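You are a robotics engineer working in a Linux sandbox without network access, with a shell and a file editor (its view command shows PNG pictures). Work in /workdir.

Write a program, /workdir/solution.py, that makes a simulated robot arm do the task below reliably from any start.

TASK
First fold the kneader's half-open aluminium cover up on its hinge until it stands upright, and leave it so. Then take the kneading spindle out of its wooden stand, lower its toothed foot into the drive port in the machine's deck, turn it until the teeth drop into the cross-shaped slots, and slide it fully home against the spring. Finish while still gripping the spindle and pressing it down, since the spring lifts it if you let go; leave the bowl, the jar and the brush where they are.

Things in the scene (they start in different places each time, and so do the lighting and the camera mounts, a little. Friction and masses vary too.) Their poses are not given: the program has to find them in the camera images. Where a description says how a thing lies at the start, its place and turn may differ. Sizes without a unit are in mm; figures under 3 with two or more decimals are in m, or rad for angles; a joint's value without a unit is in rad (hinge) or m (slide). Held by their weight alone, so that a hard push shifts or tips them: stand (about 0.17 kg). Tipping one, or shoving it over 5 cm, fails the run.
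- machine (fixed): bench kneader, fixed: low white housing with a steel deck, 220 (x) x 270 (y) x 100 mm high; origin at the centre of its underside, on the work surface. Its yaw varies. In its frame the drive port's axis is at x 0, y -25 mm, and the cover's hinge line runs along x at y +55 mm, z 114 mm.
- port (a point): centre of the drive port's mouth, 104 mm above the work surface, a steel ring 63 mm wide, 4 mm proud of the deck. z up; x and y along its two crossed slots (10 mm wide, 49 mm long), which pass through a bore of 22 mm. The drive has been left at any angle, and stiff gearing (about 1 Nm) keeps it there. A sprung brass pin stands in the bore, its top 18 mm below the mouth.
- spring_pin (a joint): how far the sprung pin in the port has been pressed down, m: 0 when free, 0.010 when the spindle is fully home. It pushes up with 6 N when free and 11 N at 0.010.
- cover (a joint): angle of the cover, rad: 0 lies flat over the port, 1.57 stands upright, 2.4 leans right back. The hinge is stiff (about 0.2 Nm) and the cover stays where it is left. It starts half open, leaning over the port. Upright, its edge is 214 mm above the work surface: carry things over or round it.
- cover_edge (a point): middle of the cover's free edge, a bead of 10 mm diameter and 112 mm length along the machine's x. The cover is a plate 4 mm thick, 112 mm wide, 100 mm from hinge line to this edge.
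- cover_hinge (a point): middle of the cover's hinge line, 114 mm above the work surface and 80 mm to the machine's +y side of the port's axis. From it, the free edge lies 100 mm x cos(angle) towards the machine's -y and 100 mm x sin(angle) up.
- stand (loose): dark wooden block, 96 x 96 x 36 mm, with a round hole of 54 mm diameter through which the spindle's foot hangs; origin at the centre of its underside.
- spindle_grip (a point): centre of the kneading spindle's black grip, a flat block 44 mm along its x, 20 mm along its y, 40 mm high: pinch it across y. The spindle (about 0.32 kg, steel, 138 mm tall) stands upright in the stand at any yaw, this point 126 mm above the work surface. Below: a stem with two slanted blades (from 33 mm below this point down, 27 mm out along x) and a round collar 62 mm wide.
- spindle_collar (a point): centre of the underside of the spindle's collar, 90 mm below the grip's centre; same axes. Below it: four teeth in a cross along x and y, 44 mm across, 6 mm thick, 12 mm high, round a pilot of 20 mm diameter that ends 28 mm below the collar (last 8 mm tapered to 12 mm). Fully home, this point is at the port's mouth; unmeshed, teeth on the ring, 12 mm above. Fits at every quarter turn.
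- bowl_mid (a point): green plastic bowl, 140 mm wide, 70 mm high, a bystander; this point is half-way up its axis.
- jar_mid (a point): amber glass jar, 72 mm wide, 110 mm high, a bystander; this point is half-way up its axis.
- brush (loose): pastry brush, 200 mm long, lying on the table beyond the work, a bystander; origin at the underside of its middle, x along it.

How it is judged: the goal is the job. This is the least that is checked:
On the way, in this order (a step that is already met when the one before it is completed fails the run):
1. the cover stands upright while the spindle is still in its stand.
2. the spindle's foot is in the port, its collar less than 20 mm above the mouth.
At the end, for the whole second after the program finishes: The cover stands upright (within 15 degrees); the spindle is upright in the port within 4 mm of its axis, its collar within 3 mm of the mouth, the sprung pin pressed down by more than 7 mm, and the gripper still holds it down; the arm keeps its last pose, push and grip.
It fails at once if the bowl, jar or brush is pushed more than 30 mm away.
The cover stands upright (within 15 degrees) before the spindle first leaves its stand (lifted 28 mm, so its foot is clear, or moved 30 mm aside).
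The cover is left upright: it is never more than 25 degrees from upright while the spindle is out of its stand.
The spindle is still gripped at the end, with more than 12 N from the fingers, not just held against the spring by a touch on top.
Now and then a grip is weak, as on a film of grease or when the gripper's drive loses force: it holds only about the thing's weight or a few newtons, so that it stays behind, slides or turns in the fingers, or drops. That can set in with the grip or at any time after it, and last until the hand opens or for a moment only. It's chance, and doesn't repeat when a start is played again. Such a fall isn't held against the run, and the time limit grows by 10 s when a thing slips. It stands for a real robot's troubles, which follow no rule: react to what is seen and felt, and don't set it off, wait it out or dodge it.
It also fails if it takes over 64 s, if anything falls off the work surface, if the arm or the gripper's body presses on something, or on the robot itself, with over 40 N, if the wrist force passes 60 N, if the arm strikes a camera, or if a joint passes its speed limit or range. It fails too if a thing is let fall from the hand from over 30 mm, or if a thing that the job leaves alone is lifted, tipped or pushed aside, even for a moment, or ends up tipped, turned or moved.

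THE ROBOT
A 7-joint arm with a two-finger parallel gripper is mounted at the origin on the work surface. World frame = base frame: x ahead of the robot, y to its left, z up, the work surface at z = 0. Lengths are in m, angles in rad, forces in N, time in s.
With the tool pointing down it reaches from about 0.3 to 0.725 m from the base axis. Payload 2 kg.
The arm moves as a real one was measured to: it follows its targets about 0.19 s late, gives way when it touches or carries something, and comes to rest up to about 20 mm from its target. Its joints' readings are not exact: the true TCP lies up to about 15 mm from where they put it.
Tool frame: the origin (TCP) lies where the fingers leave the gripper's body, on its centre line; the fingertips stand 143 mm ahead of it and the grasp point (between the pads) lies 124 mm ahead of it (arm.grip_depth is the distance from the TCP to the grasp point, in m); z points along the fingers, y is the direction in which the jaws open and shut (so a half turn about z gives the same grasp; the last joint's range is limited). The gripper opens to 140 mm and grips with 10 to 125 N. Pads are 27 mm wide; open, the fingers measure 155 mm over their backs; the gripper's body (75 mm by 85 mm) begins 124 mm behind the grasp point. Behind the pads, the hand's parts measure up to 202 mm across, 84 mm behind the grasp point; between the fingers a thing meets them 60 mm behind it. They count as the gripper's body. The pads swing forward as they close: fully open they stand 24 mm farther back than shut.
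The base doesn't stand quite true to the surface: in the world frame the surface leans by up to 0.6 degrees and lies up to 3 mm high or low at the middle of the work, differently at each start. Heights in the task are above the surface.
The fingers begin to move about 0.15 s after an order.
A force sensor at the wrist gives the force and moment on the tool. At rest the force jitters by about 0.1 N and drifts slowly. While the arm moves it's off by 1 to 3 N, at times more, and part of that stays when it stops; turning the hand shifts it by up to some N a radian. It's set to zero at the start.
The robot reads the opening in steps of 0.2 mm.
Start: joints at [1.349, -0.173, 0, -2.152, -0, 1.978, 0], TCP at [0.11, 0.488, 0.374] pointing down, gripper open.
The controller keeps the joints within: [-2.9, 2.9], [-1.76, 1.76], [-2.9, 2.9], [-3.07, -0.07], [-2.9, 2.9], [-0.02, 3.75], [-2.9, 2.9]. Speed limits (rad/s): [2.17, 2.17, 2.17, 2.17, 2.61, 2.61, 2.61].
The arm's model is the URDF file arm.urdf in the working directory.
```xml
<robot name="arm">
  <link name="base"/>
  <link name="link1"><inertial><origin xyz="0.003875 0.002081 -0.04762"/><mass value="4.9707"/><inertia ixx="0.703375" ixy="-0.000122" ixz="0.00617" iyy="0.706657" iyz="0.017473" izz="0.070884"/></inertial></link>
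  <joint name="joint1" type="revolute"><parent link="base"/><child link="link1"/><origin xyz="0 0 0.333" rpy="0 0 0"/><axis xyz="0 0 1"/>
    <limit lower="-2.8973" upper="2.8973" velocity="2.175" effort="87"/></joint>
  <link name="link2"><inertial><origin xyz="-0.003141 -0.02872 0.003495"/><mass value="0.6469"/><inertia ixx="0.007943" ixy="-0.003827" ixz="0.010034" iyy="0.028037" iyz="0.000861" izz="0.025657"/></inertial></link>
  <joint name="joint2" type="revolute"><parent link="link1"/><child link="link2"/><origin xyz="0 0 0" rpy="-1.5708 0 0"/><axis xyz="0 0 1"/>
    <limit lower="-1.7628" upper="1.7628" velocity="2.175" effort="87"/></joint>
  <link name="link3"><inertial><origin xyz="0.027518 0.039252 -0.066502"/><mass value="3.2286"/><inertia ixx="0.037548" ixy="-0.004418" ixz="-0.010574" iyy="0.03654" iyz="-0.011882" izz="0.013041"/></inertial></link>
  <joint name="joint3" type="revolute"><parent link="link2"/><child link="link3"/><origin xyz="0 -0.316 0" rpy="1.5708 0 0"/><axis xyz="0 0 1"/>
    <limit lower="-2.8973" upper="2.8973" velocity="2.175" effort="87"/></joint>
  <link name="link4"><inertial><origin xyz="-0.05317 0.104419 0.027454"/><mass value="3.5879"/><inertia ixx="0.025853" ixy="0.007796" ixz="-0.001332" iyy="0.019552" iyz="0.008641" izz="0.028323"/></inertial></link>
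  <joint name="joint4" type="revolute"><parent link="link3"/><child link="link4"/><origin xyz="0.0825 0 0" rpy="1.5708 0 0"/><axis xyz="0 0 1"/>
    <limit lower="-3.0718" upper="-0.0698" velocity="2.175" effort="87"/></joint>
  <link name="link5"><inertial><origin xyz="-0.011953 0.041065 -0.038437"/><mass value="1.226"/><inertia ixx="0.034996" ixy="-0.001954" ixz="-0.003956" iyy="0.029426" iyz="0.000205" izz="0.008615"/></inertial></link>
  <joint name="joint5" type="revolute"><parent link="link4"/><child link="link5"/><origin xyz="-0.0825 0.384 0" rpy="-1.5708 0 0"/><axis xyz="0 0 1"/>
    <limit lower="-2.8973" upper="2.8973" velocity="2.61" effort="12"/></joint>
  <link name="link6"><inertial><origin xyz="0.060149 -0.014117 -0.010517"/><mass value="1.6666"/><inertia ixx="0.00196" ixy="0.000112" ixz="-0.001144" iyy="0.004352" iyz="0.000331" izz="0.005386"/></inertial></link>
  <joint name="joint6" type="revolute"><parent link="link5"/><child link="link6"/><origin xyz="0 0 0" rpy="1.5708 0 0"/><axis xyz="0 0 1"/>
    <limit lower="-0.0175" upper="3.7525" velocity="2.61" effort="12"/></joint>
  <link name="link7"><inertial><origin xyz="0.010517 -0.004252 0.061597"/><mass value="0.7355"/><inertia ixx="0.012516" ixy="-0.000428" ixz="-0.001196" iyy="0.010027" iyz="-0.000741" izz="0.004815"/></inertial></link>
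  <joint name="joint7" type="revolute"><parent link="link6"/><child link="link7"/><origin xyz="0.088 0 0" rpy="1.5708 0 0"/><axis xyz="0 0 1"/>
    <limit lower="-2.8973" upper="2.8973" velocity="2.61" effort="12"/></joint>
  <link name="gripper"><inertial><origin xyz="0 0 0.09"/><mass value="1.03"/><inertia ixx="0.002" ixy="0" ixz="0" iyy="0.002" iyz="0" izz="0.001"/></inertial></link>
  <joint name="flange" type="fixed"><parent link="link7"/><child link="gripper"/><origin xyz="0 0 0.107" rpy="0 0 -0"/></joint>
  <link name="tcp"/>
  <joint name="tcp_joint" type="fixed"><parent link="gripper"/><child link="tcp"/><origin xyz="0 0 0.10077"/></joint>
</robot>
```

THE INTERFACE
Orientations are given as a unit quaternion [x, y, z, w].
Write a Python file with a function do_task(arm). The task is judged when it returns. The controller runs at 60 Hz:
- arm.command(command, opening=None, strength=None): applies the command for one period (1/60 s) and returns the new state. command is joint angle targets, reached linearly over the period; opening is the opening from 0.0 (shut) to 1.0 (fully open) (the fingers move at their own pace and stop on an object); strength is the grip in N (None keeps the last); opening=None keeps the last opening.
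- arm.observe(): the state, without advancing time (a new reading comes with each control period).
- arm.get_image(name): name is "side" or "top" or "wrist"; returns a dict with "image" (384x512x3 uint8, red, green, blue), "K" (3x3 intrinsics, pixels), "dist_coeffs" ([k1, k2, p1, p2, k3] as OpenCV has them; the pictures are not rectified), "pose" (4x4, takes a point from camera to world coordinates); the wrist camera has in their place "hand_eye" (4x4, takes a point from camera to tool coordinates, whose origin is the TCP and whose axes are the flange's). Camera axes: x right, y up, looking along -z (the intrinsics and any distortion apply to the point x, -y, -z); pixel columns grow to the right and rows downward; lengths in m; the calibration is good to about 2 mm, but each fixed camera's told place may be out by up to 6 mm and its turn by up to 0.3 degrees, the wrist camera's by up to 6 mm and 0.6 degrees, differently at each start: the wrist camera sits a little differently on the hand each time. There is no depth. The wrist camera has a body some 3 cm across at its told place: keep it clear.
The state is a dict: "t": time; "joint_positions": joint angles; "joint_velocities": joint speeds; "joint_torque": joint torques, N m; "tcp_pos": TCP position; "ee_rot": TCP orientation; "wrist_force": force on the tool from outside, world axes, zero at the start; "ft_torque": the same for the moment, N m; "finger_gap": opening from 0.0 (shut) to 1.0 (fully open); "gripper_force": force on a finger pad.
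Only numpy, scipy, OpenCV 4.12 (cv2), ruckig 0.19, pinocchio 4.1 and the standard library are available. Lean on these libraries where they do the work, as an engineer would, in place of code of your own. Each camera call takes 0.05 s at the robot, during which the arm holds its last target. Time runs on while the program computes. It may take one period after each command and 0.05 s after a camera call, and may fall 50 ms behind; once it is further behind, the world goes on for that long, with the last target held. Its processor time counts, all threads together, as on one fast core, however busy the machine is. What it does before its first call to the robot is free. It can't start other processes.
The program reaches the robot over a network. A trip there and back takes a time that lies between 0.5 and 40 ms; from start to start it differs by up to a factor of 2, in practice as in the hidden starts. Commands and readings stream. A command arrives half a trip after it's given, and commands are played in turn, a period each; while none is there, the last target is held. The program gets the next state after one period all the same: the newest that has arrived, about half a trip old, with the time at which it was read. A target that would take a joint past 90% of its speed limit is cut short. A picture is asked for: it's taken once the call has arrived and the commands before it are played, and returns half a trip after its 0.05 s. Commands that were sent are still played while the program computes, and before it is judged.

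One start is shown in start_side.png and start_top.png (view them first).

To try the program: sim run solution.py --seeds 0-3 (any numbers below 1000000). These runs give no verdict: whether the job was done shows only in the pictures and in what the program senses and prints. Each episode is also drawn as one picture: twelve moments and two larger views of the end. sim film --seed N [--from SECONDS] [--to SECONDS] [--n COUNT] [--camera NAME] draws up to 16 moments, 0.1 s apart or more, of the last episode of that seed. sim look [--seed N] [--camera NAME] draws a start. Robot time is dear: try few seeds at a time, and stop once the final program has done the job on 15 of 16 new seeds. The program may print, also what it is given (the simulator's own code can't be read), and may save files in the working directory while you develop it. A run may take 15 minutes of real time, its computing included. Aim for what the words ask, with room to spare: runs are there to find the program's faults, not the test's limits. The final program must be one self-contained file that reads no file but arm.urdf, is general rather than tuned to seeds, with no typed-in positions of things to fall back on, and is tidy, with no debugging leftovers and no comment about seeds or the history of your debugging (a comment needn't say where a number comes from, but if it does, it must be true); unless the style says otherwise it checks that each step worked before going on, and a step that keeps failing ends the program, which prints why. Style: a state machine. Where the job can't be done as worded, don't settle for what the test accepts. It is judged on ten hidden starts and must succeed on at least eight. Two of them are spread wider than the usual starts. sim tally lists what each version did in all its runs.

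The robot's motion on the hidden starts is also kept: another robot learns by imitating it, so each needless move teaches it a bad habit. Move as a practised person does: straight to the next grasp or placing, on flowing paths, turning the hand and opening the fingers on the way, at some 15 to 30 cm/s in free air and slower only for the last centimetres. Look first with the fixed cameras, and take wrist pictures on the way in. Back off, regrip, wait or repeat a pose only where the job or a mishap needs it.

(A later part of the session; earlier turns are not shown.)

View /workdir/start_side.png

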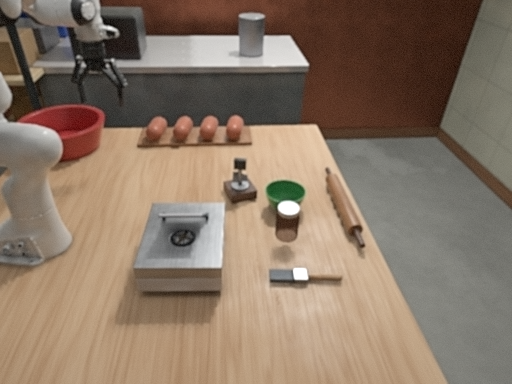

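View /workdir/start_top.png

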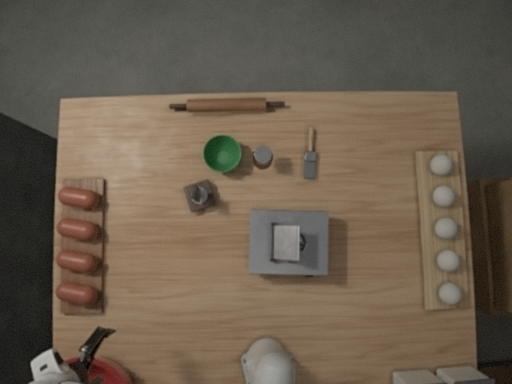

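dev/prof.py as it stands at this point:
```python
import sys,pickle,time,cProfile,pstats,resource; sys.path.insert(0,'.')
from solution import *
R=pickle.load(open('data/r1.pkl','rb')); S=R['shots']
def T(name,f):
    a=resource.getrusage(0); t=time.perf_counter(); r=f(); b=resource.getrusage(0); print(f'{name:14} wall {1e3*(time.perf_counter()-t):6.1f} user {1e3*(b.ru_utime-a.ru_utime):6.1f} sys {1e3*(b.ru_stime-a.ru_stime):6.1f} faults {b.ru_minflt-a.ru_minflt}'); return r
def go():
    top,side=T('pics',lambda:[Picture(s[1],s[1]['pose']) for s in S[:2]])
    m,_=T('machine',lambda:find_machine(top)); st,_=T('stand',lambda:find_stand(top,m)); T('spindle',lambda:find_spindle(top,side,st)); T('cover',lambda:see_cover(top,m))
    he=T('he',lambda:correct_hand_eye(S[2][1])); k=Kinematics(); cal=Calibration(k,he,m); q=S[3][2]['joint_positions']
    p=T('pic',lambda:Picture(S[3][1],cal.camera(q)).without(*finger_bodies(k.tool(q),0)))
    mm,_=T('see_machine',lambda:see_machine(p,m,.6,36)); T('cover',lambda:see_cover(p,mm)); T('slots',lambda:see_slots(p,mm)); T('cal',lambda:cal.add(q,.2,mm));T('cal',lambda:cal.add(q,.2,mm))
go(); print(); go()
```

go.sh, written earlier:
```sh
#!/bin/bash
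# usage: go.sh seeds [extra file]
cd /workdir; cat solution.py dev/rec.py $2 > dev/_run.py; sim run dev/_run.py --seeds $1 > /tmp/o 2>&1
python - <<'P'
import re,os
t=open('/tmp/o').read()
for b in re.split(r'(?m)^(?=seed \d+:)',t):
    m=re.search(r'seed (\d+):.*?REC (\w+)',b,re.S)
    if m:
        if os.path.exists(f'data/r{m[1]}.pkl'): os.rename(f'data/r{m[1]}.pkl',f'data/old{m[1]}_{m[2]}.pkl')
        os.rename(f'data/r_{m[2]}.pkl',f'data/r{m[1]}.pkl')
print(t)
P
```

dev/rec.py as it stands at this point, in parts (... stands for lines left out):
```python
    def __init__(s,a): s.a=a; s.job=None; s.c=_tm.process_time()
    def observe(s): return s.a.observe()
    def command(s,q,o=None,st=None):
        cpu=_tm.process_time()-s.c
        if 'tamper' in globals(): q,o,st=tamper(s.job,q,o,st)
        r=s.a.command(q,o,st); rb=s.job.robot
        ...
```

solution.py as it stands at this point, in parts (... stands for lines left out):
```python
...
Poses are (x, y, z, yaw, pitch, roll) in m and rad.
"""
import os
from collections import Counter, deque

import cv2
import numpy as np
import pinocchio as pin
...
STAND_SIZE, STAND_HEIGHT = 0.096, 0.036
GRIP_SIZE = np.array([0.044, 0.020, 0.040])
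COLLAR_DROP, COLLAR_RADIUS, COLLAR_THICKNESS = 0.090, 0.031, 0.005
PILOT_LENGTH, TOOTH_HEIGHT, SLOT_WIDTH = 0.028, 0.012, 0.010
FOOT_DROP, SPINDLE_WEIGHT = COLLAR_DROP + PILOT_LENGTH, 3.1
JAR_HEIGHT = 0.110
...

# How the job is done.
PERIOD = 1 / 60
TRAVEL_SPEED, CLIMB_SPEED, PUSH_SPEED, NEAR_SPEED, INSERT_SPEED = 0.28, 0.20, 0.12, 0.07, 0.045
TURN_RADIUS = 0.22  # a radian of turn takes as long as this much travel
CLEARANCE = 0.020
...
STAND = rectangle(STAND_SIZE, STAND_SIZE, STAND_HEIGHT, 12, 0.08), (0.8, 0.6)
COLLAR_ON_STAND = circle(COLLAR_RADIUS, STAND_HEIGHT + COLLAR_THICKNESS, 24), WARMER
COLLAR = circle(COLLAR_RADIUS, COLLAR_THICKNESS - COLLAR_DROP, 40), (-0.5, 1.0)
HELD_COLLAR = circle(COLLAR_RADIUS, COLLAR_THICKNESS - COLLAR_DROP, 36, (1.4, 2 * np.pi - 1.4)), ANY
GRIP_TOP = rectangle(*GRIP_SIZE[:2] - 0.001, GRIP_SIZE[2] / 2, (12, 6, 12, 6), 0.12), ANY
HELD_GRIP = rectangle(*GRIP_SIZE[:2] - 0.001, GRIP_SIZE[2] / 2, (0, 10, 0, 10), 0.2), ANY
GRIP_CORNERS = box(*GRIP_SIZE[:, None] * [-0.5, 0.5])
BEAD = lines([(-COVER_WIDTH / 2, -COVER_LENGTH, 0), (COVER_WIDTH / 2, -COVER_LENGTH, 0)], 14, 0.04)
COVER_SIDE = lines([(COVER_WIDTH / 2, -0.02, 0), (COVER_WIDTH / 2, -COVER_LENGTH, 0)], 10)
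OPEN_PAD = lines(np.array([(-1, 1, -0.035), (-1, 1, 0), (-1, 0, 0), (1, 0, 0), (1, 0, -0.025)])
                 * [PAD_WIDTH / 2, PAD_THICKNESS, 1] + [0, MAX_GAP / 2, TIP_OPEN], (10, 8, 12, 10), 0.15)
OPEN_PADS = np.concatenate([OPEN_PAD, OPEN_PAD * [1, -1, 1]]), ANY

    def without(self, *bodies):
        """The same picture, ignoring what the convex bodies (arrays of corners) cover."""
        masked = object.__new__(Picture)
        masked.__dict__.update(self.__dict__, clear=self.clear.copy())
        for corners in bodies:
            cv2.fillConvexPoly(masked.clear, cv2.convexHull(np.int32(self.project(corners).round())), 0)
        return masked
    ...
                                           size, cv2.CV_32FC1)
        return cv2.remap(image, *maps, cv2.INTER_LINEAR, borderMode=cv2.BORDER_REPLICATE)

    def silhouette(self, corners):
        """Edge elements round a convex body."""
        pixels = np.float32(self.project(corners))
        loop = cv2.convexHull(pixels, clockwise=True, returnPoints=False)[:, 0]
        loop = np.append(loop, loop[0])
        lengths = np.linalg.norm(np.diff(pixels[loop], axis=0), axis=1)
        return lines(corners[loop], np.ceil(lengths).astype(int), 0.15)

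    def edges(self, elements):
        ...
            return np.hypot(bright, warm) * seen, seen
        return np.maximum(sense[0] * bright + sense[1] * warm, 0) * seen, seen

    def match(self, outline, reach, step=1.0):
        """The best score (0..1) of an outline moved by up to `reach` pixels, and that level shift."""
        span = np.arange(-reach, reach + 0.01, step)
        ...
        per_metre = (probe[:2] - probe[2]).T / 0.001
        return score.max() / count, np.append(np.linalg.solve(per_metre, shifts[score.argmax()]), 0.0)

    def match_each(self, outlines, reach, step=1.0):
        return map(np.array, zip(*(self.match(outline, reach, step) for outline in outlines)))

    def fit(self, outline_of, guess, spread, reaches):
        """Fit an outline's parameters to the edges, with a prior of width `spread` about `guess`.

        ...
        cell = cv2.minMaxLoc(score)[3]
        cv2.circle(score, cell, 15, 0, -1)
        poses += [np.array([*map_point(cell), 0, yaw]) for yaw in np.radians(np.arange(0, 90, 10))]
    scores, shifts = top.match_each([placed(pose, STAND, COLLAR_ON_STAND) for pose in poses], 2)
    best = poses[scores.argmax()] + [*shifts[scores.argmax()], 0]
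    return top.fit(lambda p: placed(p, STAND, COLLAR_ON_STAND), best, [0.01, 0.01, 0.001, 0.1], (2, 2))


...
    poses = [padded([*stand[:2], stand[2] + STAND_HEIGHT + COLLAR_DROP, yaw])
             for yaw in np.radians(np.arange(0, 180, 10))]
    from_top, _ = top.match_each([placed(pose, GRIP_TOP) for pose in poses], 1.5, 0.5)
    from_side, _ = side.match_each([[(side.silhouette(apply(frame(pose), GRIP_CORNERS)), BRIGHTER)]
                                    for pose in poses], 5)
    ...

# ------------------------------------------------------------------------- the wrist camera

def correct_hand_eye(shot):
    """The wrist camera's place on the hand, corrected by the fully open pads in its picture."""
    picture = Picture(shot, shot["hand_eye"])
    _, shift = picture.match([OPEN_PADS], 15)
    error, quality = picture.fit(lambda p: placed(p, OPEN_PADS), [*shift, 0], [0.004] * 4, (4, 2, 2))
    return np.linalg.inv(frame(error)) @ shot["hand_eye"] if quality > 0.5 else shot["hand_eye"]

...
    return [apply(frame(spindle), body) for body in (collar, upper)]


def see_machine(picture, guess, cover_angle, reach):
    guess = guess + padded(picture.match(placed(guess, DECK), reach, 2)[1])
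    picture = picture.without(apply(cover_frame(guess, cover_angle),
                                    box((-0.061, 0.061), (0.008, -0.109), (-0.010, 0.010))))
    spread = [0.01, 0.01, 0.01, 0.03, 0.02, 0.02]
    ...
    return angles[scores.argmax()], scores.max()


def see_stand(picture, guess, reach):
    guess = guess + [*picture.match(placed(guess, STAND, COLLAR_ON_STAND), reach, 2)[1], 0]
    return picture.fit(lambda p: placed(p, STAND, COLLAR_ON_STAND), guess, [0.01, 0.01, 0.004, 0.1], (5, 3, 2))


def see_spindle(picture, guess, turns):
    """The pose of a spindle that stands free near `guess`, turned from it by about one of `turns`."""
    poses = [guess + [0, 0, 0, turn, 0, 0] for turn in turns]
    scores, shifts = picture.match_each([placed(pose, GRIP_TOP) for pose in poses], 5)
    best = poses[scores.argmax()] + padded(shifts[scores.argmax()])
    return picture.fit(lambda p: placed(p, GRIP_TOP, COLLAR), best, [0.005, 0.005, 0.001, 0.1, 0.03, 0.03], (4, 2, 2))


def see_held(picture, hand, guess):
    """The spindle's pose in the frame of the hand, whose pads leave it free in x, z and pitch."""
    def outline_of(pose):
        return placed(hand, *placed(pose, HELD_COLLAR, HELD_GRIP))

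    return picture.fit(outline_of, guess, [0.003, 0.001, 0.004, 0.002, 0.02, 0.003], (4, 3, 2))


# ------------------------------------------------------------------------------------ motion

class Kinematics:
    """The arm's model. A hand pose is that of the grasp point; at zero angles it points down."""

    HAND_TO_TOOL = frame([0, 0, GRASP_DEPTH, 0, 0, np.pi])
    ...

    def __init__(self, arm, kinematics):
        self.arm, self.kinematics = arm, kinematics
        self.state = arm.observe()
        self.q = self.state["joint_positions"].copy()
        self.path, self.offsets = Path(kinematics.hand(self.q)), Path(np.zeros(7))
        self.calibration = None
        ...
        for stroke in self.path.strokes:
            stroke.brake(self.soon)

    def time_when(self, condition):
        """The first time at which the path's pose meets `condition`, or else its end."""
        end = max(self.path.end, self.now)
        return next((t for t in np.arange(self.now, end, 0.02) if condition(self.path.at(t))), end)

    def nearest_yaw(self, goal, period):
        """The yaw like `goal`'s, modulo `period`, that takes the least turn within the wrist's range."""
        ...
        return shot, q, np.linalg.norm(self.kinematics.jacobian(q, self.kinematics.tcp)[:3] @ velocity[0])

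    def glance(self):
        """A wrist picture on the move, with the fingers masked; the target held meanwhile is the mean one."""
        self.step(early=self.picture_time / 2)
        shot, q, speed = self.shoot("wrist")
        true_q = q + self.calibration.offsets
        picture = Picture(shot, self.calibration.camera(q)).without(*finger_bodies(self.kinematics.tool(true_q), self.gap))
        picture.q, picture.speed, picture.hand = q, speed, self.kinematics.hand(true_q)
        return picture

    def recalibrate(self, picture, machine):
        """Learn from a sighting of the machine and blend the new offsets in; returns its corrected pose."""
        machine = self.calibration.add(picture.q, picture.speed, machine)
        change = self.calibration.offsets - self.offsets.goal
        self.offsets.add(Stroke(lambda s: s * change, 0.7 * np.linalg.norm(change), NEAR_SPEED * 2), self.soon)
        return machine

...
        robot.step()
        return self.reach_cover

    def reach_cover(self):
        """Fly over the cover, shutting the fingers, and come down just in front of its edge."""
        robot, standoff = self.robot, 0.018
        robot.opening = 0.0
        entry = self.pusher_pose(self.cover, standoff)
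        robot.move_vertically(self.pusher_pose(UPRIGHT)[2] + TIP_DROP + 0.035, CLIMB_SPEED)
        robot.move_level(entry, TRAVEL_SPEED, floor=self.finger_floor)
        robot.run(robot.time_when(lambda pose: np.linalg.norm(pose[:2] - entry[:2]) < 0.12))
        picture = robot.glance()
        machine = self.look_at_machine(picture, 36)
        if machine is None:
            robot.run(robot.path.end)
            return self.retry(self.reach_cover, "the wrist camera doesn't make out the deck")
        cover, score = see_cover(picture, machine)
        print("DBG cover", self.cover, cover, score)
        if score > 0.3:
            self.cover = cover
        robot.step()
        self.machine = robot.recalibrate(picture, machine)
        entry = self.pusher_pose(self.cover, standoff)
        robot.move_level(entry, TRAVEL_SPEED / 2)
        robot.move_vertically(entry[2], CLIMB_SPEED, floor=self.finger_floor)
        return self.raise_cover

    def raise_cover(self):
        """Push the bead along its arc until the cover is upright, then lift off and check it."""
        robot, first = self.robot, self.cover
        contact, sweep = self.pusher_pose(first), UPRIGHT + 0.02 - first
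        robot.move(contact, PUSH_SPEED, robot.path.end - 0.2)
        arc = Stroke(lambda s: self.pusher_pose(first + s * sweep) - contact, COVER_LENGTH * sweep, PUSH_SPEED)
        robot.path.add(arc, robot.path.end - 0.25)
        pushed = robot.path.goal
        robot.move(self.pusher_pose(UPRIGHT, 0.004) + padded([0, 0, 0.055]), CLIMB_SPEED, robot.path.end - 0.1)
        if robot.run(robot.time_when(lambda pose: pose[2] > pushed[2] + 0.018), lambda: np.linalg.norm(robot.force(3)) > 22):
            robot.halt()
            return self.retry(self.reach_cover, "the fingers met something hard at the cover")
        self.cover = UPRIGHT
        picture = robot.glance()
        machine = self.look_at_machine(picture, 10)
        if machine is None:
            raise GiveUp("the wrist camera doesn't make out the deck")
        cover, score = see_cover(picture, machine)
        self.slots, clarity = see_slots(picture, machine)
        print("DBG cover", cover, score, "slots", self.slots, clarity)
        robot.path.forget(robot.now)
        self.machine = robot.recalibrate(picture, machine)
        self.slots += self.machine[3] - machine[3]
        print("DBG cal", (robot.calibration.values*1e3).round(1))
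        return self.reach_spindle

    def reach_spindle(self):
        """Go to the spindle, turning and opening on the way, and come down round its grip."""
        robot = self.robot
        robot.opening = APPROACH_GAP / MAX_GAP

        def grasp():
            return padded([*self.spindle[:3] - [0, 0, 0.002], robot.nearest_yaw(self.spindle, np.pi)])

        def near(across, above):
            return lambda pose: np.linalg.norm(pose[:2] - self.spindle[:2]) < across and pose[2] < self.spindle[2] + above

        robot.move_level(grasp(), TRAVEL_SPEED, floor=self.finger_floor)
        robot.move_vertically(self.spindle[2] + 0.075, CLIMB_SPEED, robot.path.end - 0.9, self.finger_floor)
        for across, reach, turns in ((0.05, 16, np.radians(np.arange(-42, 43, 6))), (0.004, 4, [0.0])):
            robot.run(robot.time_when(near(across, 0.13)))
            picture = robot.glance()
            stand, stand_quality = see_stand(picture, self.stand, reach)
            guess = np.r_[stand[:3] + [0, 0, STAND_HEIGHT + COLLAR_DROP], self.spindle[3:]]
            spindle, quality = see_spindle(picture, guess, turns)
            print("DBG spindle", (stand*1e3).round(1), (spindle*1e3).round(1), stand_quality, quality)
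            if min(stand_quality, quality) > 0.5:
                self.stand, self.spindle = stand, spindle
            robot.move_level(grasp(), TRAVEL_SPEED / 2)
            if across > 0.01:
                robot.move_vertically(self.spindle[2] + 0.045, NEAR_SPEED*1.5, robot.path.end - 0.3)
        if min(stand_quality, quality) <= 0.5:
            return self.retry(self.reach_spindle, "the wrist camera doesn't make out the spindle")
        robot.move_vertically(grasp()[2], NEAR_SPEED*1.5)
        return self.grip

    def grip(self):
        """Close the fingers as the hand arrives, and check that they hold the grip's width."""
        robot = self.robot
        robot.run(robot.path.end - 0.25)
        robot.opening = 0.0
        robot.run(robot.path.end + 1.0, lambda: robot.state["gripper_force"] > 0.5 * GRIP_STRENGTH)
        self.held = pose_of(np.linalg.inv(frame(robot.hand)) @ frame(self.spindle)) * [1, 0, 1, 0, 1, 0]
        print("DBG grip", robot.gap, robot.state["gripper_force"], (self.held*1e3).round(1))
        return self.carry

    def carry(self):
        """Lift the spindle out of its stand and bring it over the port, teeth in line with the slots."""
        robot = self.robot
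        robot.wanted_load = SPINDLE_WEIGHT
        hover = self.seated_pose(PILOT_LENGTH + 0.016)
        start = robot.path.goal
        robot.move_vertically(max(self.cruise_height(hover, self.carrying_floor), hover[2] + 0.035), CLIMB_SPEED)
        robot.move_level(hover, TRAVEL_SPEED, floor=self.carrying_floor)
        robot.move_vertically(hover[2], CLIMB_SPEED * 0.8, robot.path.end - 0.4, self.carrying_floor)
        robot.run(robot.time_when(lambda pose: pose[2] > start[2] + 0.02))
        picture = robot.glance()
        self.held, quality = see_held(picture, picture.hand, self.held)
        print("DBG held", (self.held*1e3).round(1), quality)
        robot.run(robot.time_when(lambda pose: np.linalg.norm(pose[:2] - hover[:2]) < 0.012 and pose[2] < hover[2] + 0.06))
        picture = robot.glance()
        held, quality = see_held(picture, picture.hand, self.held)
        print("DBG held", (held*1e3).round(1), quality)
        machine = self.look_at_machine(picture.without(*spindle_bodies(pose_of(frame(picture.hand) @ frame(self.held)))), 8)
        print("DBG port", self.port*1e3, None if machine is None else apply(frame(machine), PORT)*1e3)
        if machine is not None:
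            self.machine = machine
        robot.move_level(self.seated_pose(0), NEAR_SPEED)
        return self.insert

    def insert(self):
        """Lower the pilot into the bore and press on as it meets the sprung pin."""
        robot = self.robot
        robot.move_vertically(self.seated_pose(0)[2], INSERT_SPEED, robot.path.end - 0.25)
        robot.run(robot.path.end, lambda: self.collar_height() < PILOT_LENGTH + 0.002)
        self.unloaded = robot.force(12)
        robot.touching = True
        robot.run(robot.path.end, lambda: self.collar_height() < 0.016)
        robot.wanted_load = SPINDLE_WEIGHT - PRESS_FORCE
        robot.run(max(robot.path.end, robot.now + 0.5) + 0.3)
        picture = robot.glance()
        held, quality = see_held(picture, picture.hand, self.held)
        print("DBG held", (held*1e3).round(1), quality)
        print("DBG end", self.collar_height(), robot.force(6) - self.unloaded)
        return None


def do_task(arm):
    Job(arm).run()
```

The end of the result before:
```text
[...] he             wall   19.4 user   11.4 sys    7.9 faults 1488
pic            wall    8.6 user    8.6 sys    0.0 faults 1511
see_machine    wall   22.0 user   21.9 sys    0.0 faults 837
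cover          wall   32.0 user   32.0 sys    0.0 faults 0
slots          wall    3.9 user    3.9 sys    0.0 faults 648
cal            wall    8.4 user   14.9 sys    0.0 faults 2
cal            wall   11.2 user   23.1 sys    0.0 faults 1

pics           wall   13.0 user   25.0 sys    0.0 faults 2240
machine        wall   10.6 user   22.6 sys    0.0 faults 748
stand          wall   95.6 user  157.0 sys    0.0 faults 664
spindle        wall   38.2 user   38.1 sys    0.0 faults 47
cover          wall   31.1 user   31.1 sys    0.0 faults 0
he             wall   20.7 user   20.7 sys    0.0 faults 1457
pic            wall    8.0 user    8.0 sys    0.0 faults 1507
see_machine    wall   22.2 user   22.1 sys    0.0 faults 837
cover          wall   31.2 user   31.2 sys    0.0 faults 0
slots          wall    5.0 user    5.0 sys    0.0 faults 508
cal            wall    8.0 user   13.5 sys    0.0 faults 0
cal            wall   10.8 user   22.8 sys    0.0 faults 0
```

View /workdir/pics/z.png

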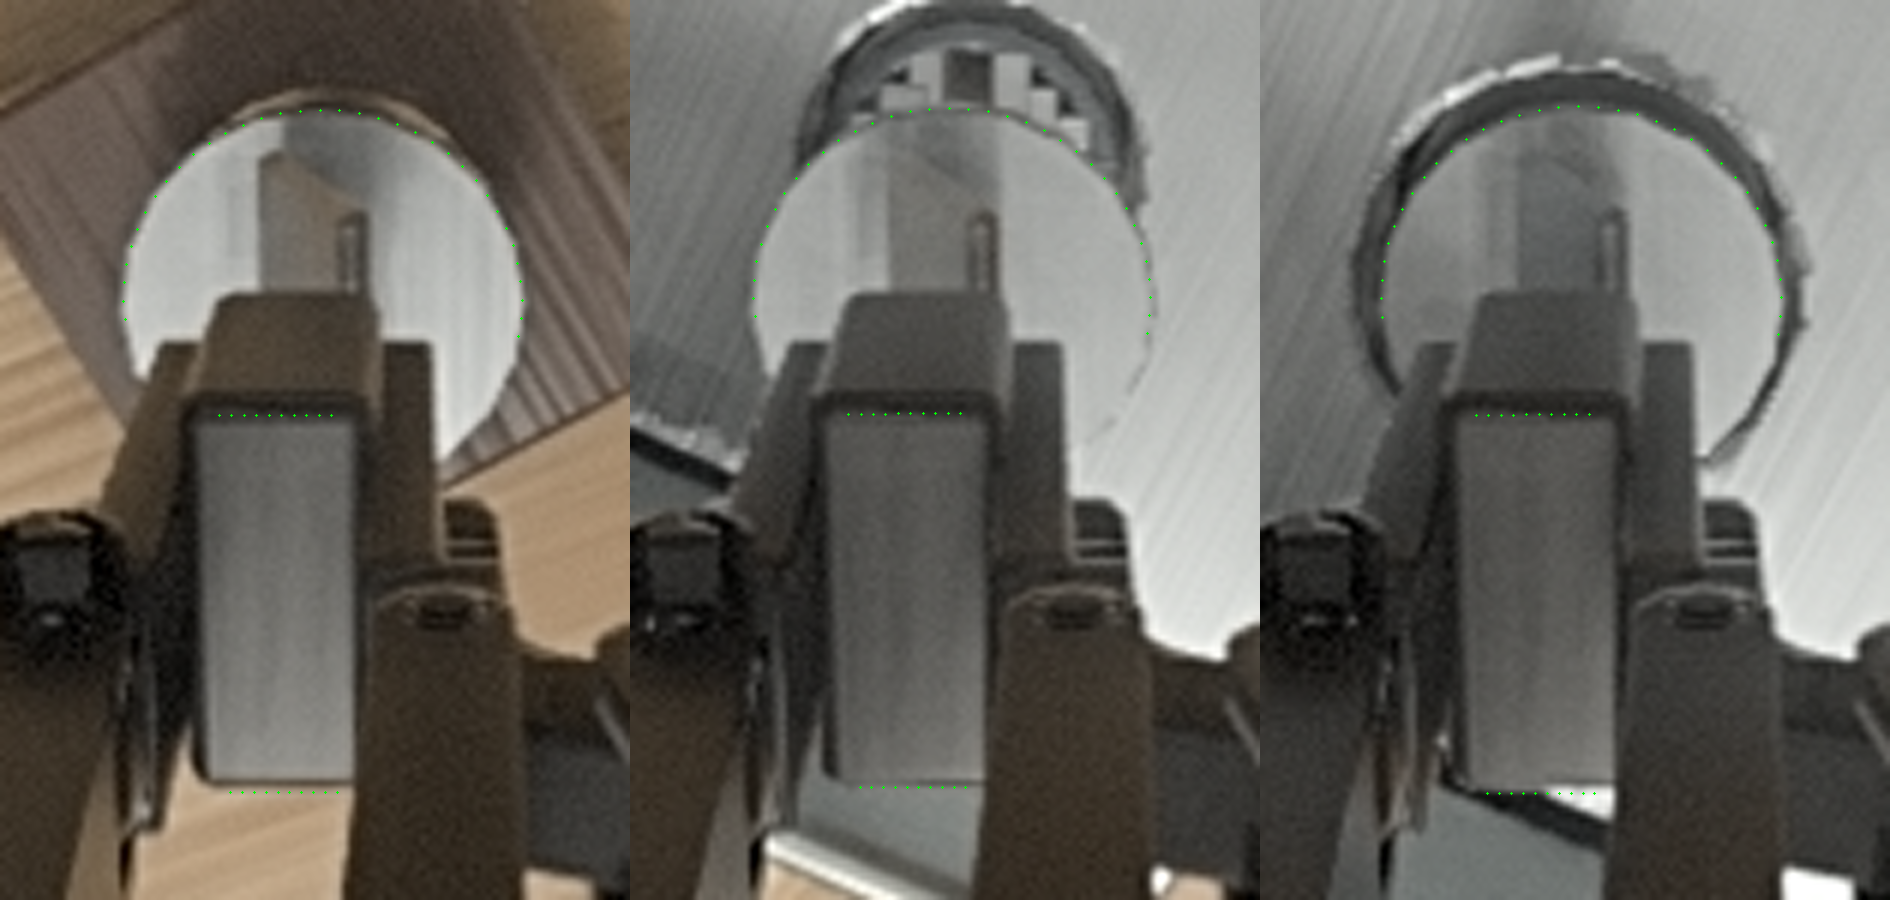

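```bash
cd /workdir; python - <<'E'
s=open('solution.py').read()
def rep(a,b,n=1):
    global s
    assert s.count(a)>=1,a
    s=s.replace(a,b)
def between(a,b,new):
    global s
    i=s.index(a); j=s.index(b,i); s=s[:i]+new+s[j:]
rep('import os\n','')
rep("0.28, 0.20, 0.12, 0.07, 0.045","0.26, 0.18, 0.12, 0.10, 0.045")
rep("PILOT_LENGTH, TOOTH_HEIGHT, SLOT_WIDTH = 0.028, 0.012, 0.010","PILOT_LENGTH, TOOTH_HEIGHT, SLOT_WIDTH, PIN_TRAVEL = 0.028, 0.012, 0.010, 0.010")
between('HELD_COLLAR =','GRIP_CORNERS','''GRIP_TOP = rectangle(*GRIP_SIZE[:2] - 0.001, GRIP_SIZE[2] / 2, (12, 6, 12, 6), 0.12), ANY
# What shows between the fingers: the collar's near half and the ends of the grip's flat top.
HELD_COLLAR = circle(COLLAR_RADIUS - 0.0003, COLLAR_THICKNESS - COLLAR_DROP, 36, (1.45, 2 * np.pi - 1.35)), ANY
HELD_GRIP = rectangle(0.0405, 0.010, GRIP_SIZE[2] / 2, (0, 10, 0, 10), 0.0), ANY
STAND_CORNERS = box(*[(-STAND_SIZE / 2, STAND_SIZE / 2)] * 2, (0, STAND_HEIGHT))
''')
between('    def match(self','    def fit(self','''    def match(self, outlines, reach, step=1.0):
        """For each outline, its best score (0..1) within `reach` pixels and the level shift that gives it."""
        span = np.arange(-reach, reach + 0.01, step)
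        shifts = np.stack(np.meshgrid(span, span), -1).reshape(-1, 2)
        scores, counts = 0.0, 0
        for parts in zip(*outlines):
            sizes = np.array([len(elements) for elements, _ in parts])
            pixels, normal = self.edges(np.concatenate([elements for elements, _ in parts]))
            contrast, _ = self.contrast(pixels[:, None] + shifts, normal, parts[0][1])
            scores = scores + np.add.reduceat(contrast / (contrast + 0.12), np.cumsum(sizes) - sizes)
            counts = counts + sizes
        centres = np.array([outline[0][0][:, 0].mean(0) for outline in outlines])
        probes = self.project(centres[:, None] + np.diag([0.001, 0.001, 0.0]))
        per_metre = (probes[:, :2] - probes[:, 2:]).transpose(0, 2, 1) / 0.001
        level = np.linalg.solve(per_metre, shifts[scores.argmax(1), :, None])[..., 0]
        return scores.max(1) / counts, np.pad(level, ((0, 0), (0, 1)))

    def best_pose(self, poses, parts, reach, step=1.0):
        """The pose among `poses`, shifted by up to `reach` pixels, at which the parts match best."""
        scores, shifts = self.match([placed(pose, *parts) for pose in poses], reach, step)
        pose = np.array(poses[scores.argmax()], float)
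        pose[:3] += shifts[scores.argmax()]
        return pose

''')
rep('''    scores, shifts = top.match_each([placed(pose, STAND, COLLAR_ON_STAND) for pose in poses], 2)
    best = poses[scores.argmax()] + [*shifts[scores.argmax()], 0]
''','''    best = top.best_pose(poses, (STAND, COLLAR_ON_STAND), 2)
''')
rep('match_each','match')
rep('''    _, shift = picture.match([OPEN_PADS], 15)
''','''    guess = picture.best_pose([np.zeros(4)], [OPEN_PADS], 15)
''')
rep("[*shift, 0], [0.004] * 4","guess, [0.004] * 4")
rep("guess + padded(picture.match(placed(guess, DECK), reach, 2)[1])","picture.best_pose([guess], [DECK], reach, 2)")
between('def see_stand','# ------------------------------------------------------------------------------------ motion','''def see_stand(picture, guess, reach):
    """The pose of the stand with the spindle in it."""
    guess = picture.best_pose([guess], (STAND, COLLAR_ON_STAND), reach, 2)
    outer = apply(np.linalg.inv(frame(guess)), picture.silhouette(apply(frame(guess), STAND_CORNERS), 6)), STAND[1]
    return picture.fit(lambda p: placed(p, outer, COLLAR_ON_STAND), guess, [0.01, 0.01, 0.002, 0.1], (5, 3, 2))


def see_spindle(picture, guess, turns):
    """The pose of a spindle that stands free near `guess`, turned from it by about one of `turns`."""
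    best = picture.best_pose([guess + [0, 0, 0, turn, 0, 0] for turn in turns], [GRIP_TOP], 5)
    return picture.fit(lambda p: placed(p, GRIP_TOP, COLLAR), best, [0.005, 0.005, 0.001, 0.1, 0.03, 0.03], (4, 2, 2))


def see_held(picture, guess):
    """The spindle's pose in the frame of the hand, whose pads leave it free in x, z and pitch."""
    def outline_of(pose):
        return placed(picture.hand, *placed(pose, HELD_COLLAR, HELD_GRIP))

    slides = np.arange(-0.036 - guess[2], 0.024 - guess[2], 0.002)
    scores, _ = picture.match([outline_of(guess + padded([0, 0, slide])) for slide in slides], 1)
    guess = guess + padded([0, 0, slides[np.argmax(scores - 2 * np.abs(slides))]])
    return picture.fit(outline_of, guess, [0.003, 0.001, 0.003, 0.002, 0.02, 0.003], (4, 2, 2))


''')
rep('def silhouette(self, corners):\n        """Edge elements round a convex body."""','def silhouette(self, corners, spacing=1):\n        """Edge elements round a convex body, about `spacing` pixels apart."""')
rep("np.ceil(lengths).astype(int), 0.15","np.ceil(lengths / spacing).astype(int), 0.12")
rep('''    def time_when(self, condition):
        """The first time at which the path's pose meets `condition`, or else its end."""
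        end = max(self.path.end, self.now)
        return next((t for t in np.arange(self.now, end, 0.02) if condition(self.path.at(t))), end)
''','''    def time_when(self, condition, after=0.0):
        """The first time at which the path's pose meets `condition`, or else its end."""
        end = max(self.path.end, self.now)
        return next((t for t in np.arange(max(self.now, after), end, 0.02) if condition(self.path.at(t))), end)
''')
rep('''        """A wrist picture on the move, with the fingers masked; the target held meanwhile is the mean one."""''','''        """A wrist picture on the move; the target that is held meanwhile is the mean one."""''')
rep('''        picture = Picture(shot, self.calibration.camera(q)).without(*finger_bodies(self.kinematics.tool(true_q), self.gap))
        picture.q, picture.speed, picture.hand = q, speed, self.kinematics.hand(true_q)
        return picture
''','''        return WristPicture(shot, self.calibration.camera(q), q, speed, self.kinematics.hand(true_q),
                            finger_bodies(self.kinematics.tool(true_q), self.gap))
''')
rep('''def correct_hand_eye''','''class WristPicture(Picture):
    """A wrist picture with the joint readings, the hand's speed and pose and the fingers' bodies of its moment."""

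    def __init__(self, shot, pose, q, speed, hand, fingers):
        super().__init__(shot, pose)
        self.q, self.speed, self.hand, self.fingers = q, speed, hand, fingers


def correct_hand_eye''')
rep('''        masked = object.__new__(Picture)
        masked.__dict__.update(self.__dict__, clear=self.clear.copy())
''','''        masked = copy(self)
        masked.clear = self.clear.copy()
''')
rep("from collections import Counter, deque\n","from collections import Counter, deque\nfrom copy import copy\n")
rep('''def see_machine(picture, guess, cover_angle, reach):
''','''def see_machine(picture, guess, cover_angle, reach):
    picture = picture.without(*picture.fingers)
''')
rep('''with the spindle in it."""
''','''with the spindle in it."""
    picture = picture.without(*picture.fingers)
''')
rep('''one of `turns`."""
''','''one of `turns`."""
    picture = picture.without(*picture.fingers)
''')
rep("NEAR_SPEED * 2)","PUSH_SPEED)")
between('    def reach_cover(self)','def do_task','''    def reach_cover(self):
        """Fly over the cover, shutting the fingers, and come down just in front of its edge."""
        robot, standoff = self.robot, 0.018
        robot.opening = 0.0
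        entry = self.pusher_pose(self.cover, standoff)
        robot.move_vertically(self.pusher_pose(UPRIGHT)[2] + TIP_DROP + 0.03, CLIMB_SPEED)
        robot.move_level(entry, TRAVEL_SPEED, floor=self.finger_floor)
        robot.run(robot.time_when(lambda pose: np.linalg.norm(pose[:2] - entry[:2]) < 0.13))
        picture = robot.glance()
        machine = self.look_at_machine(picture, 36)
        if machine is None:
            robot.run(robot.path.end)
            return self.retry(self.reach_cover, "the wrist camera doesn't make out the deck")
        cover, score = see_cover(picture.without(*picture.fingers), machine)
        print("DBG cover", self.cover, cover, score)
        if score > 0.3:
            self.cover = cover
        robot.step()
        self.machine = robot.recalibrate(picture, machine)
        robot.step()
        entry = self.pusher_pose(self.cover, standoff)
        robot.move_level(entry, PUSH_SPEED)
        robot.move_vertically(entry[2], CLIMB_SPEED, floor=self.finger_floor)
        return self.raise_cover

    def raise_cover(self):
        """Push the bead along its arc until the cover is upright, then lift off and check it."""
        robot, first = self.robot, self.cover
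        contact, sweep = self.pusher_pose(first), UPRIGHT + 0.02 - first
        robot.move(contact, PUSH_SPEED, robot.path.end - 0.2)
        arc = Stroke(lambda s: self.pusher_pose(first + s * sweep) - contact, COVER_LENGTH * sweep, PUSH_SPEED)
        robot.path.add(arc, robot.path.end - 0.25)
        pushed, lift_off = robot.path.goal, robot.path.end - 0.12
        robot.move(self.pusher_pose(UPRIGHT, 0.003) + padded([0, 0, 0.06]), CLIMB_SPEED, lift_off)
        if robot.run(robot.time_when(lambda pose: pose[2] > pushed[2] + 0.015, lift_off),
                     lambda: np.linalg.norm(robot.force(3)) > 22):
            robot.halt()
            return self.retry(self.reach_cover, "the fingers met something hard at the cover")
        self.cover = UPRIGHT
        picture = robot.glance()
        machine = self.look_at_machine(picture, 10)
        if machine is None:
            raise GiveUp("the wrist camera doesn't make out the deck")
        picture = picture.without(*picture.fingers)
        cover, score = see_cover(picture, machine)
        self.slots, clarity = see_slots(picture, machine)
        print("DBG cover", cover, score, "slots", self.slots, clarity)
        robot.step()
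        self.machine = robot.recalibrate(picture, machine)
        robot.step()
        self.slots += self.machine[3] - machine[3]
        print("DBG cal", (robot.calibration.values*1e3).round(1))
        return self.reach_spindle

    def reach_spindle(self):
        """Go to the spindle, turning and opening on the way, and come down round its grip."""
        robot = self.robot
        robot.opening, robot.touching, robot.wanted_load = APPROACH_GAP / MAX_GAP, False, 0.0

        def grasp():
            return padded([*self.spindle[:3] - [0, 0, 0.002], robot.nearest_yaw(self.spindle, np.pi)])

        def look(across, above, reach, turns):
            robot.run(robot.time_when(lambda pose: np.linalg.norm(pose[:2] - self.spindle[:2]) < across
                                      and pose[2] < self.spindle[2] + above))
            picture = robot.glance()
            stand, stand_quality = see_stand(picture, self.stand, reach)
            guess = np.r_[stand[:3] + [0, 0, STAND_HEIGHT + COLLAR_DROP], self.spindle[3:]]
            spindle, quality = see_spindle(picture, guess, turns)
            print("DBG spindle", (stand*1e3).round(1), (spindle*1e3).round(1), stand_quality, quality, picture.speed)
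            if quality < 0.55:
                return False
            self.stand, self.spindle = stand, spindle
            robot.move_level(grasp(), TRAVEL_SPEED)
            return True

        robot.move_level(grasp(), TRAVEL_SPEED, floor=self.finger_floor)
        robot.move_vertically(self.spindle[2] + 0.10, NEAR_SPEED, robot.path.end - 0.75, self.finger_floor)
        look(0.075, np.inf, 16, np.radians(np.arange(-90, 90, 6)))
        robot.move_vertically(grasp()[2], PUSH_SPEED, robot.path.end - 0.35, self.finger_floor)
        if not look(0.005, 0.09, 8, np.radians([-6, 0, 6])):
            robot.halt()
            robot.move_vertically(self.spindle[2] + 0.12, CLIMB_SPEED)
            return self.retry(self.reach_spindle, "the wrist camera doesn't make out the spindle")
        robot.move_vertically(grasp()[2], NEAR_SPEED)
        return self.grip

    def grip(self):
        """Close the fingers as the hand arrives, and check that they hold the grip's width."""
        robot = self.robot
        robot.run(robot.path.end - 0.27)
        robot.opening = 0.0
        robot.run(robot.path.end + 0.6, lambda: robot.state["gripper_force"] > 0.5 * GRIP_STRENGTH)
        self.held = pose_of(np.linalg.inv(frame(robot.hand)) @ frame(self.spindle)) * [1, 0, 1, 0, 1, 0]
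        print("DBG grip", robot.gap, robot.state["gripper_force"], (self.held*1e3).round(1))
        return self.carry

    def carry(self):
        """Lift the spindle out of its stand and bring it over the port, teeth in line with the slots."""
        robot = self.robot
        robot.wanted_load = SPINDLE_WEIGHT
        hover = self.seated_pose(PILOT_LENGTH + 0.016)
        start = robot.path.goal
        robot.move_vertically(max(self.cruise_height(hover, self.carrying_floor), hover[2] + 0.035), CLIMB_SPEED)
        robot.run(robot.time_when(lambda pose: pose[2] > start[2] + 0.015))
        self.held, quality = see_held(robot.glance(), self.held)
        print("DBG held", (self.held*1e3).round(1), quality)
        hover = self.seated_pose(PILOT_LENGTH + 0.016)
        robot.move_level(hover, TRAVEL_SPEED, floor=self.carrying_floor)
        robot.move_vertically(hover[2], CLIMB_SPEED * 0.8, robot.path.end - 0.4, self.carrying_floor)
        robot.run(robot.time_when(lambda pose: np.linalg.norm(pose[:2] - hover[:2]) < 0.012 and pose[2] < hover[2] + 0.06))
        picture = robot.glance()
        held, quality = see_held(picture, self.held)
        print("DBG held", (held*1e3).round(1), quality)
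        machine = self.look_at_machine(picture.without(*spindle_bodies(pose_of(frame(picture.hand) @ frame(self.held)))), 8)
        print("DBG port", self.port*1e3, None if machine is None else apply(frame(machine), PORT)*1e3, picture.speed)
        if machine is not None:
            self.machine = machine
        robot.move_level(self.seated_pose(0), NEAR_SPEED)
        return self.insert

    def insert(self):
        """Lower the pilot into the bore and press on as it meets the sprung pin."""
        robot = self.robot
        robot.move_vertically(self.seated_pose(0)[2], INSERT_SPEED, robot.path.end - 0.25)
        robot.run(robot.path.end, lambda: self.collar_height() < PILOT_LENGTH + 0.002)
        self.unloaded = robot.force(12)
        robot.touching = True
        robot.run(robot.path.end, lambda: self.collar_height() < 0.016)
        robot.wanted_load = SPINDLE_WEIGHT - PRESS_FORCE
        robot.run(max(robot.path.end, robot.now + 0.5) + 0.3)
        held, quality = see_held(robot.glance(), self.held)
        print("DBG held", (held*1e3).round(1), quality)
        print("DBG end", self.collar_height(), robot.force(6) - self.unloaded, robot.gap, robot.state["gripper_force"])
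        return None


''')
rep('''def do_task(arm):
''','''def do_task(arm):
    for _ in range(2):  # touch memory now, while time is free, so that image work later doesn't wait for it
        np.ones(3_900_000)
''')
rep('''        self.state = arm.observe()
        self.q''','''        self.state = arm.observe()
        self.q''')
open('solution.py','w').write(s)
r=open('dev/rec.py').read()
r=r.replace("def do_task(arm):\n","def do_task(arm):\n    for _ in range(2): np.ones(3_900_000)\n")
r=r.replace("cpu=_tm.process_time()-s.c","cpu=_tm.process_time()-s.c")
open('dev/rec.py','w').write(r)
E
sed -i 's/p=T(.pic.,lambda:Picture.*/p=T("pic",lambda:WristPicture(S[3][1],cal.camera(q),q,0,k.hand(q),finger_bodies(k.tool(q),0)))/; s/^go(); /for _ in range(2): np.ones(3_900_000)\ngo(); /' dev/prof.py; OMP_NUM_THREADS=1 python dev/prof.py | head -13; dev/go.sh 0,2,3
```

```text
pics           wall   68.1 user   19.2 sys    9.2 faults 27
machine        wall   68.5 user   12.8 sys   12.6 faults 63
stand          wall  111.4 user   87.7 sys    6.2 faults 27
spindle        wall   36.0 user   30.4 sys    0.0 faults 4
cover          wall    8.0 user    8.0 sys    0.0 faults 1
he             wall   17.5 user   16.9 sys    0.5 faults 0
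pic            wall    5.7 user    4.0 sys    1.6 faults 8
see_machine    wall   22.8 user   22.8 sys    0.0 faults 0
cover          wall    8.3 user    8.3 sys    0.0 faults 0
slots          wall   19.4 user    5.1 sys   12.6 faults 137
cal            wall   12.5 user   10.3 sys    0.2 faults 1
cal            wall   14.2 user   12.8 sys    0.0 faults 1

seed 0: ran (13.58 s, 0.21 s of it while the program computed)
  peaks (forces smoothed over 0.04 s; joint_speed as a share of its limit): {'wrist_N': 18.35, 'joint_speed': 0.37}
  printed:
     0.00 s  survey
     0.28 s  reach_cover
    DBG cover 0.8799999999999998 0.8399999999999999 0.4683429002761841
     2.18 s  raise_cover
    DBG cover 1.5999999999999992 0.253040353457133 slots 0.5235987755982988 0.9093718208510564
    DBG cal [-0.9 19.8  2.3 -7.4 18.3  1.  16.2  0.6  0.9  2.4 -3.2 -3.9  0.7  1.4 -2.7  0.6]
     4.35 s  reach_spindle
    DBG spindle [ 586.8 -186.4   -1.3  207.8] [ 586.4 -187.9  124.8 1287.5  -17.3    1.1] 0.9605263157894737 0.9210526315789473 0.2817309743171579
    DBG spindle [ 585.5 -184.    -2.4  206.5] [ 585.6 -184.6  123.4 1283.    -7.3    2.7] 0.9125 0.9473684210526315 0.11674137162002479
     6.93 s  grip
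    DBG grip 0.018094000000000002 64.80437994003296 [ 0.2  0.   1.1 -0.  -6.7  0. ]
     7.83 s  carry
    DBG held [ -4.5   2.6   9.    0.  -38.    2.1] 1.0
    DBG held [ -6.1   3.3  11.8  -0.  -36.7   2.6] 0.8392857142857143
    DBG port [509.8094 213.4633 106.8668] [509.7918 215.0806 106.4261] 0.15089419807004528
    10.39 s  insert
    DBG held [ -6.1   2.5  11.8   0.  -39.2   1.8] 0.9285714285714286
    DBG end 0.005795239390644177 [-1.546  -0.9752 22.1629] 0.017658 81.46780014038086
    12.18 s  done: the cover is upright and the spindle is held home
    REC 7587aa26
seed 2: ran (13.02 s, 0.07 s of it while the program computed)
  peaks (forces smoothed over 0.04 s; joint_speed as a share of its limit): {'wrist_N': 18.8, 'joint_speed': 0.33}
  printed:
     0.00 s  survey
     0.31 s  reach_cover
    DBG cover 0.7199999999999999 0.7199999999999999 0.49882006645202637
     2.56 s  raise_cover
    DBG cover 1.5599999999999996 0.2947910626729329 slots 1.53588974175501 0.8522557054477483
    DBG cal [ 3.7  8.2  1.  -3.7  8.4 -2.6 24.4  1.  -0.7  0.6  0.1 -4.3  0.1  1.7 -0.4  1.9]
     4.81 s  reach_spindle
    DBG spindle [ 615.4 -163.6   -2.7 1343.8] [ 614.5 -163.7  123.1 2724.8   13.    -5.9] 0.9166666666666666 0.9285714285714286 0.2839483051606967
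    DBG spindle [ 615.9 -162.6   -3.4 1345.7] [ 615.2 -162.8  121.9 2722.1   12.3   -5.7] 0.9012345679012346 0.9210526315789473 0.12318068257042464
     7.06 s  grip
    DBG grip 0.018312000000000002 73.30246567726135 [-0.2  0.   1.6 -0.  11.2 -0. ]
     7.94 s  carry
    DBG held [ -4.7   1.1  11.1  -0.  -34.    0.9] 1.0
    DBG held [ -5.    1.3  12.   -0.1 -35.    1.2] 0.9285714285714286
    DBG port [528.0652  99.9769 105.3091] [529.7354 103.3833 106.4861] 0.1546545281255912
     9.97 s  insert
    DBG held [ -5.4   0.7  12.8  -0.  -34.5   0.6] 0.8571428571428571
    DBG end 0.0048967426914568735 [-2.5205 -0.9308 22.2688] 0.018094000000000002 81.04323863983154
    11.72 s  done: the cover is upright and the spindle is held home
    REC 7270585c
seed 3: ran (14.71 s, 0.07 s of it while the program computed)
  peaks (forces smoothed over 0.04 s; joint_speed as a share of its limit): {'wrist_N': 20.23, 'joint_speed': 0.42}
  printed:
     0.00 s  survey
     0.31 s  reach_cover
    DBG cover 0.8799999999999998 0.8399999999999999 0.4967164198557536
     3.38 s  raise_cover
    DBG cover 1.5599999999999996 0.3264159361521403 slots 0.19198621771937624 0.9024867833983229
    DBG cal [ 3.4 13.   2.9 -5.   6.2 -6.9 19.8  0.8  0.5  2.4 -4.9 -1.8  0.1  1.1 -3.6 -0.2]
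     5.47 s  reach_spindle
    DBG spindle [385.3 176.3  -1.8 -50.1] [ 387.2  177.5  124.2 2867.8   -7.7   11. ] 0.7536231884057971 0.7777777777777778 0.2815261652139637
    DBG spindle [386.  174.6  -2.9 -57.1] [ 387.7  174.4  123.8 2879.8   -4.    -2.7] 0.75 0.9342105263157895 0.11779175919690558
     7.65 s  grip
    DBG grip 0.018094000000000002 64.2975640296936 [ 0.3  0.   1.7  0.  -5.2 -0. ]
     8.55 s  carry
    DBG held [ -3.2   3.7  10.8   0.  -25.1   3. ] 1.0
    DBG held [ -4.    3.6  12.3   0.2 -27.1   2.8] 0.7857142857142857
    DBG port [ 410.2848 -224.1175  104.8995] [ 411.0878 -225.155   103.7897] 0.14481582985610414
    11.53 s  insert
    DBG held [ -4.8   4.6  15.9   0.1 -42.8   3.9] 0.875
    DBG end 0.0065505912509893766 [-2.5338  0.5719 23.7253] 0.017658 82.01696276664734
    13.40 s  done: the cover is upright and the spindle is held home
    REC f8847038
seed 0 drawn, picture: /workdir/pics/film_22_0.png
seed 2 drawn, picture: /workdir/pics/film_22_2.png
seed 3 drawn, picture: /workdir/pics/film_22_3.png
3 run
```

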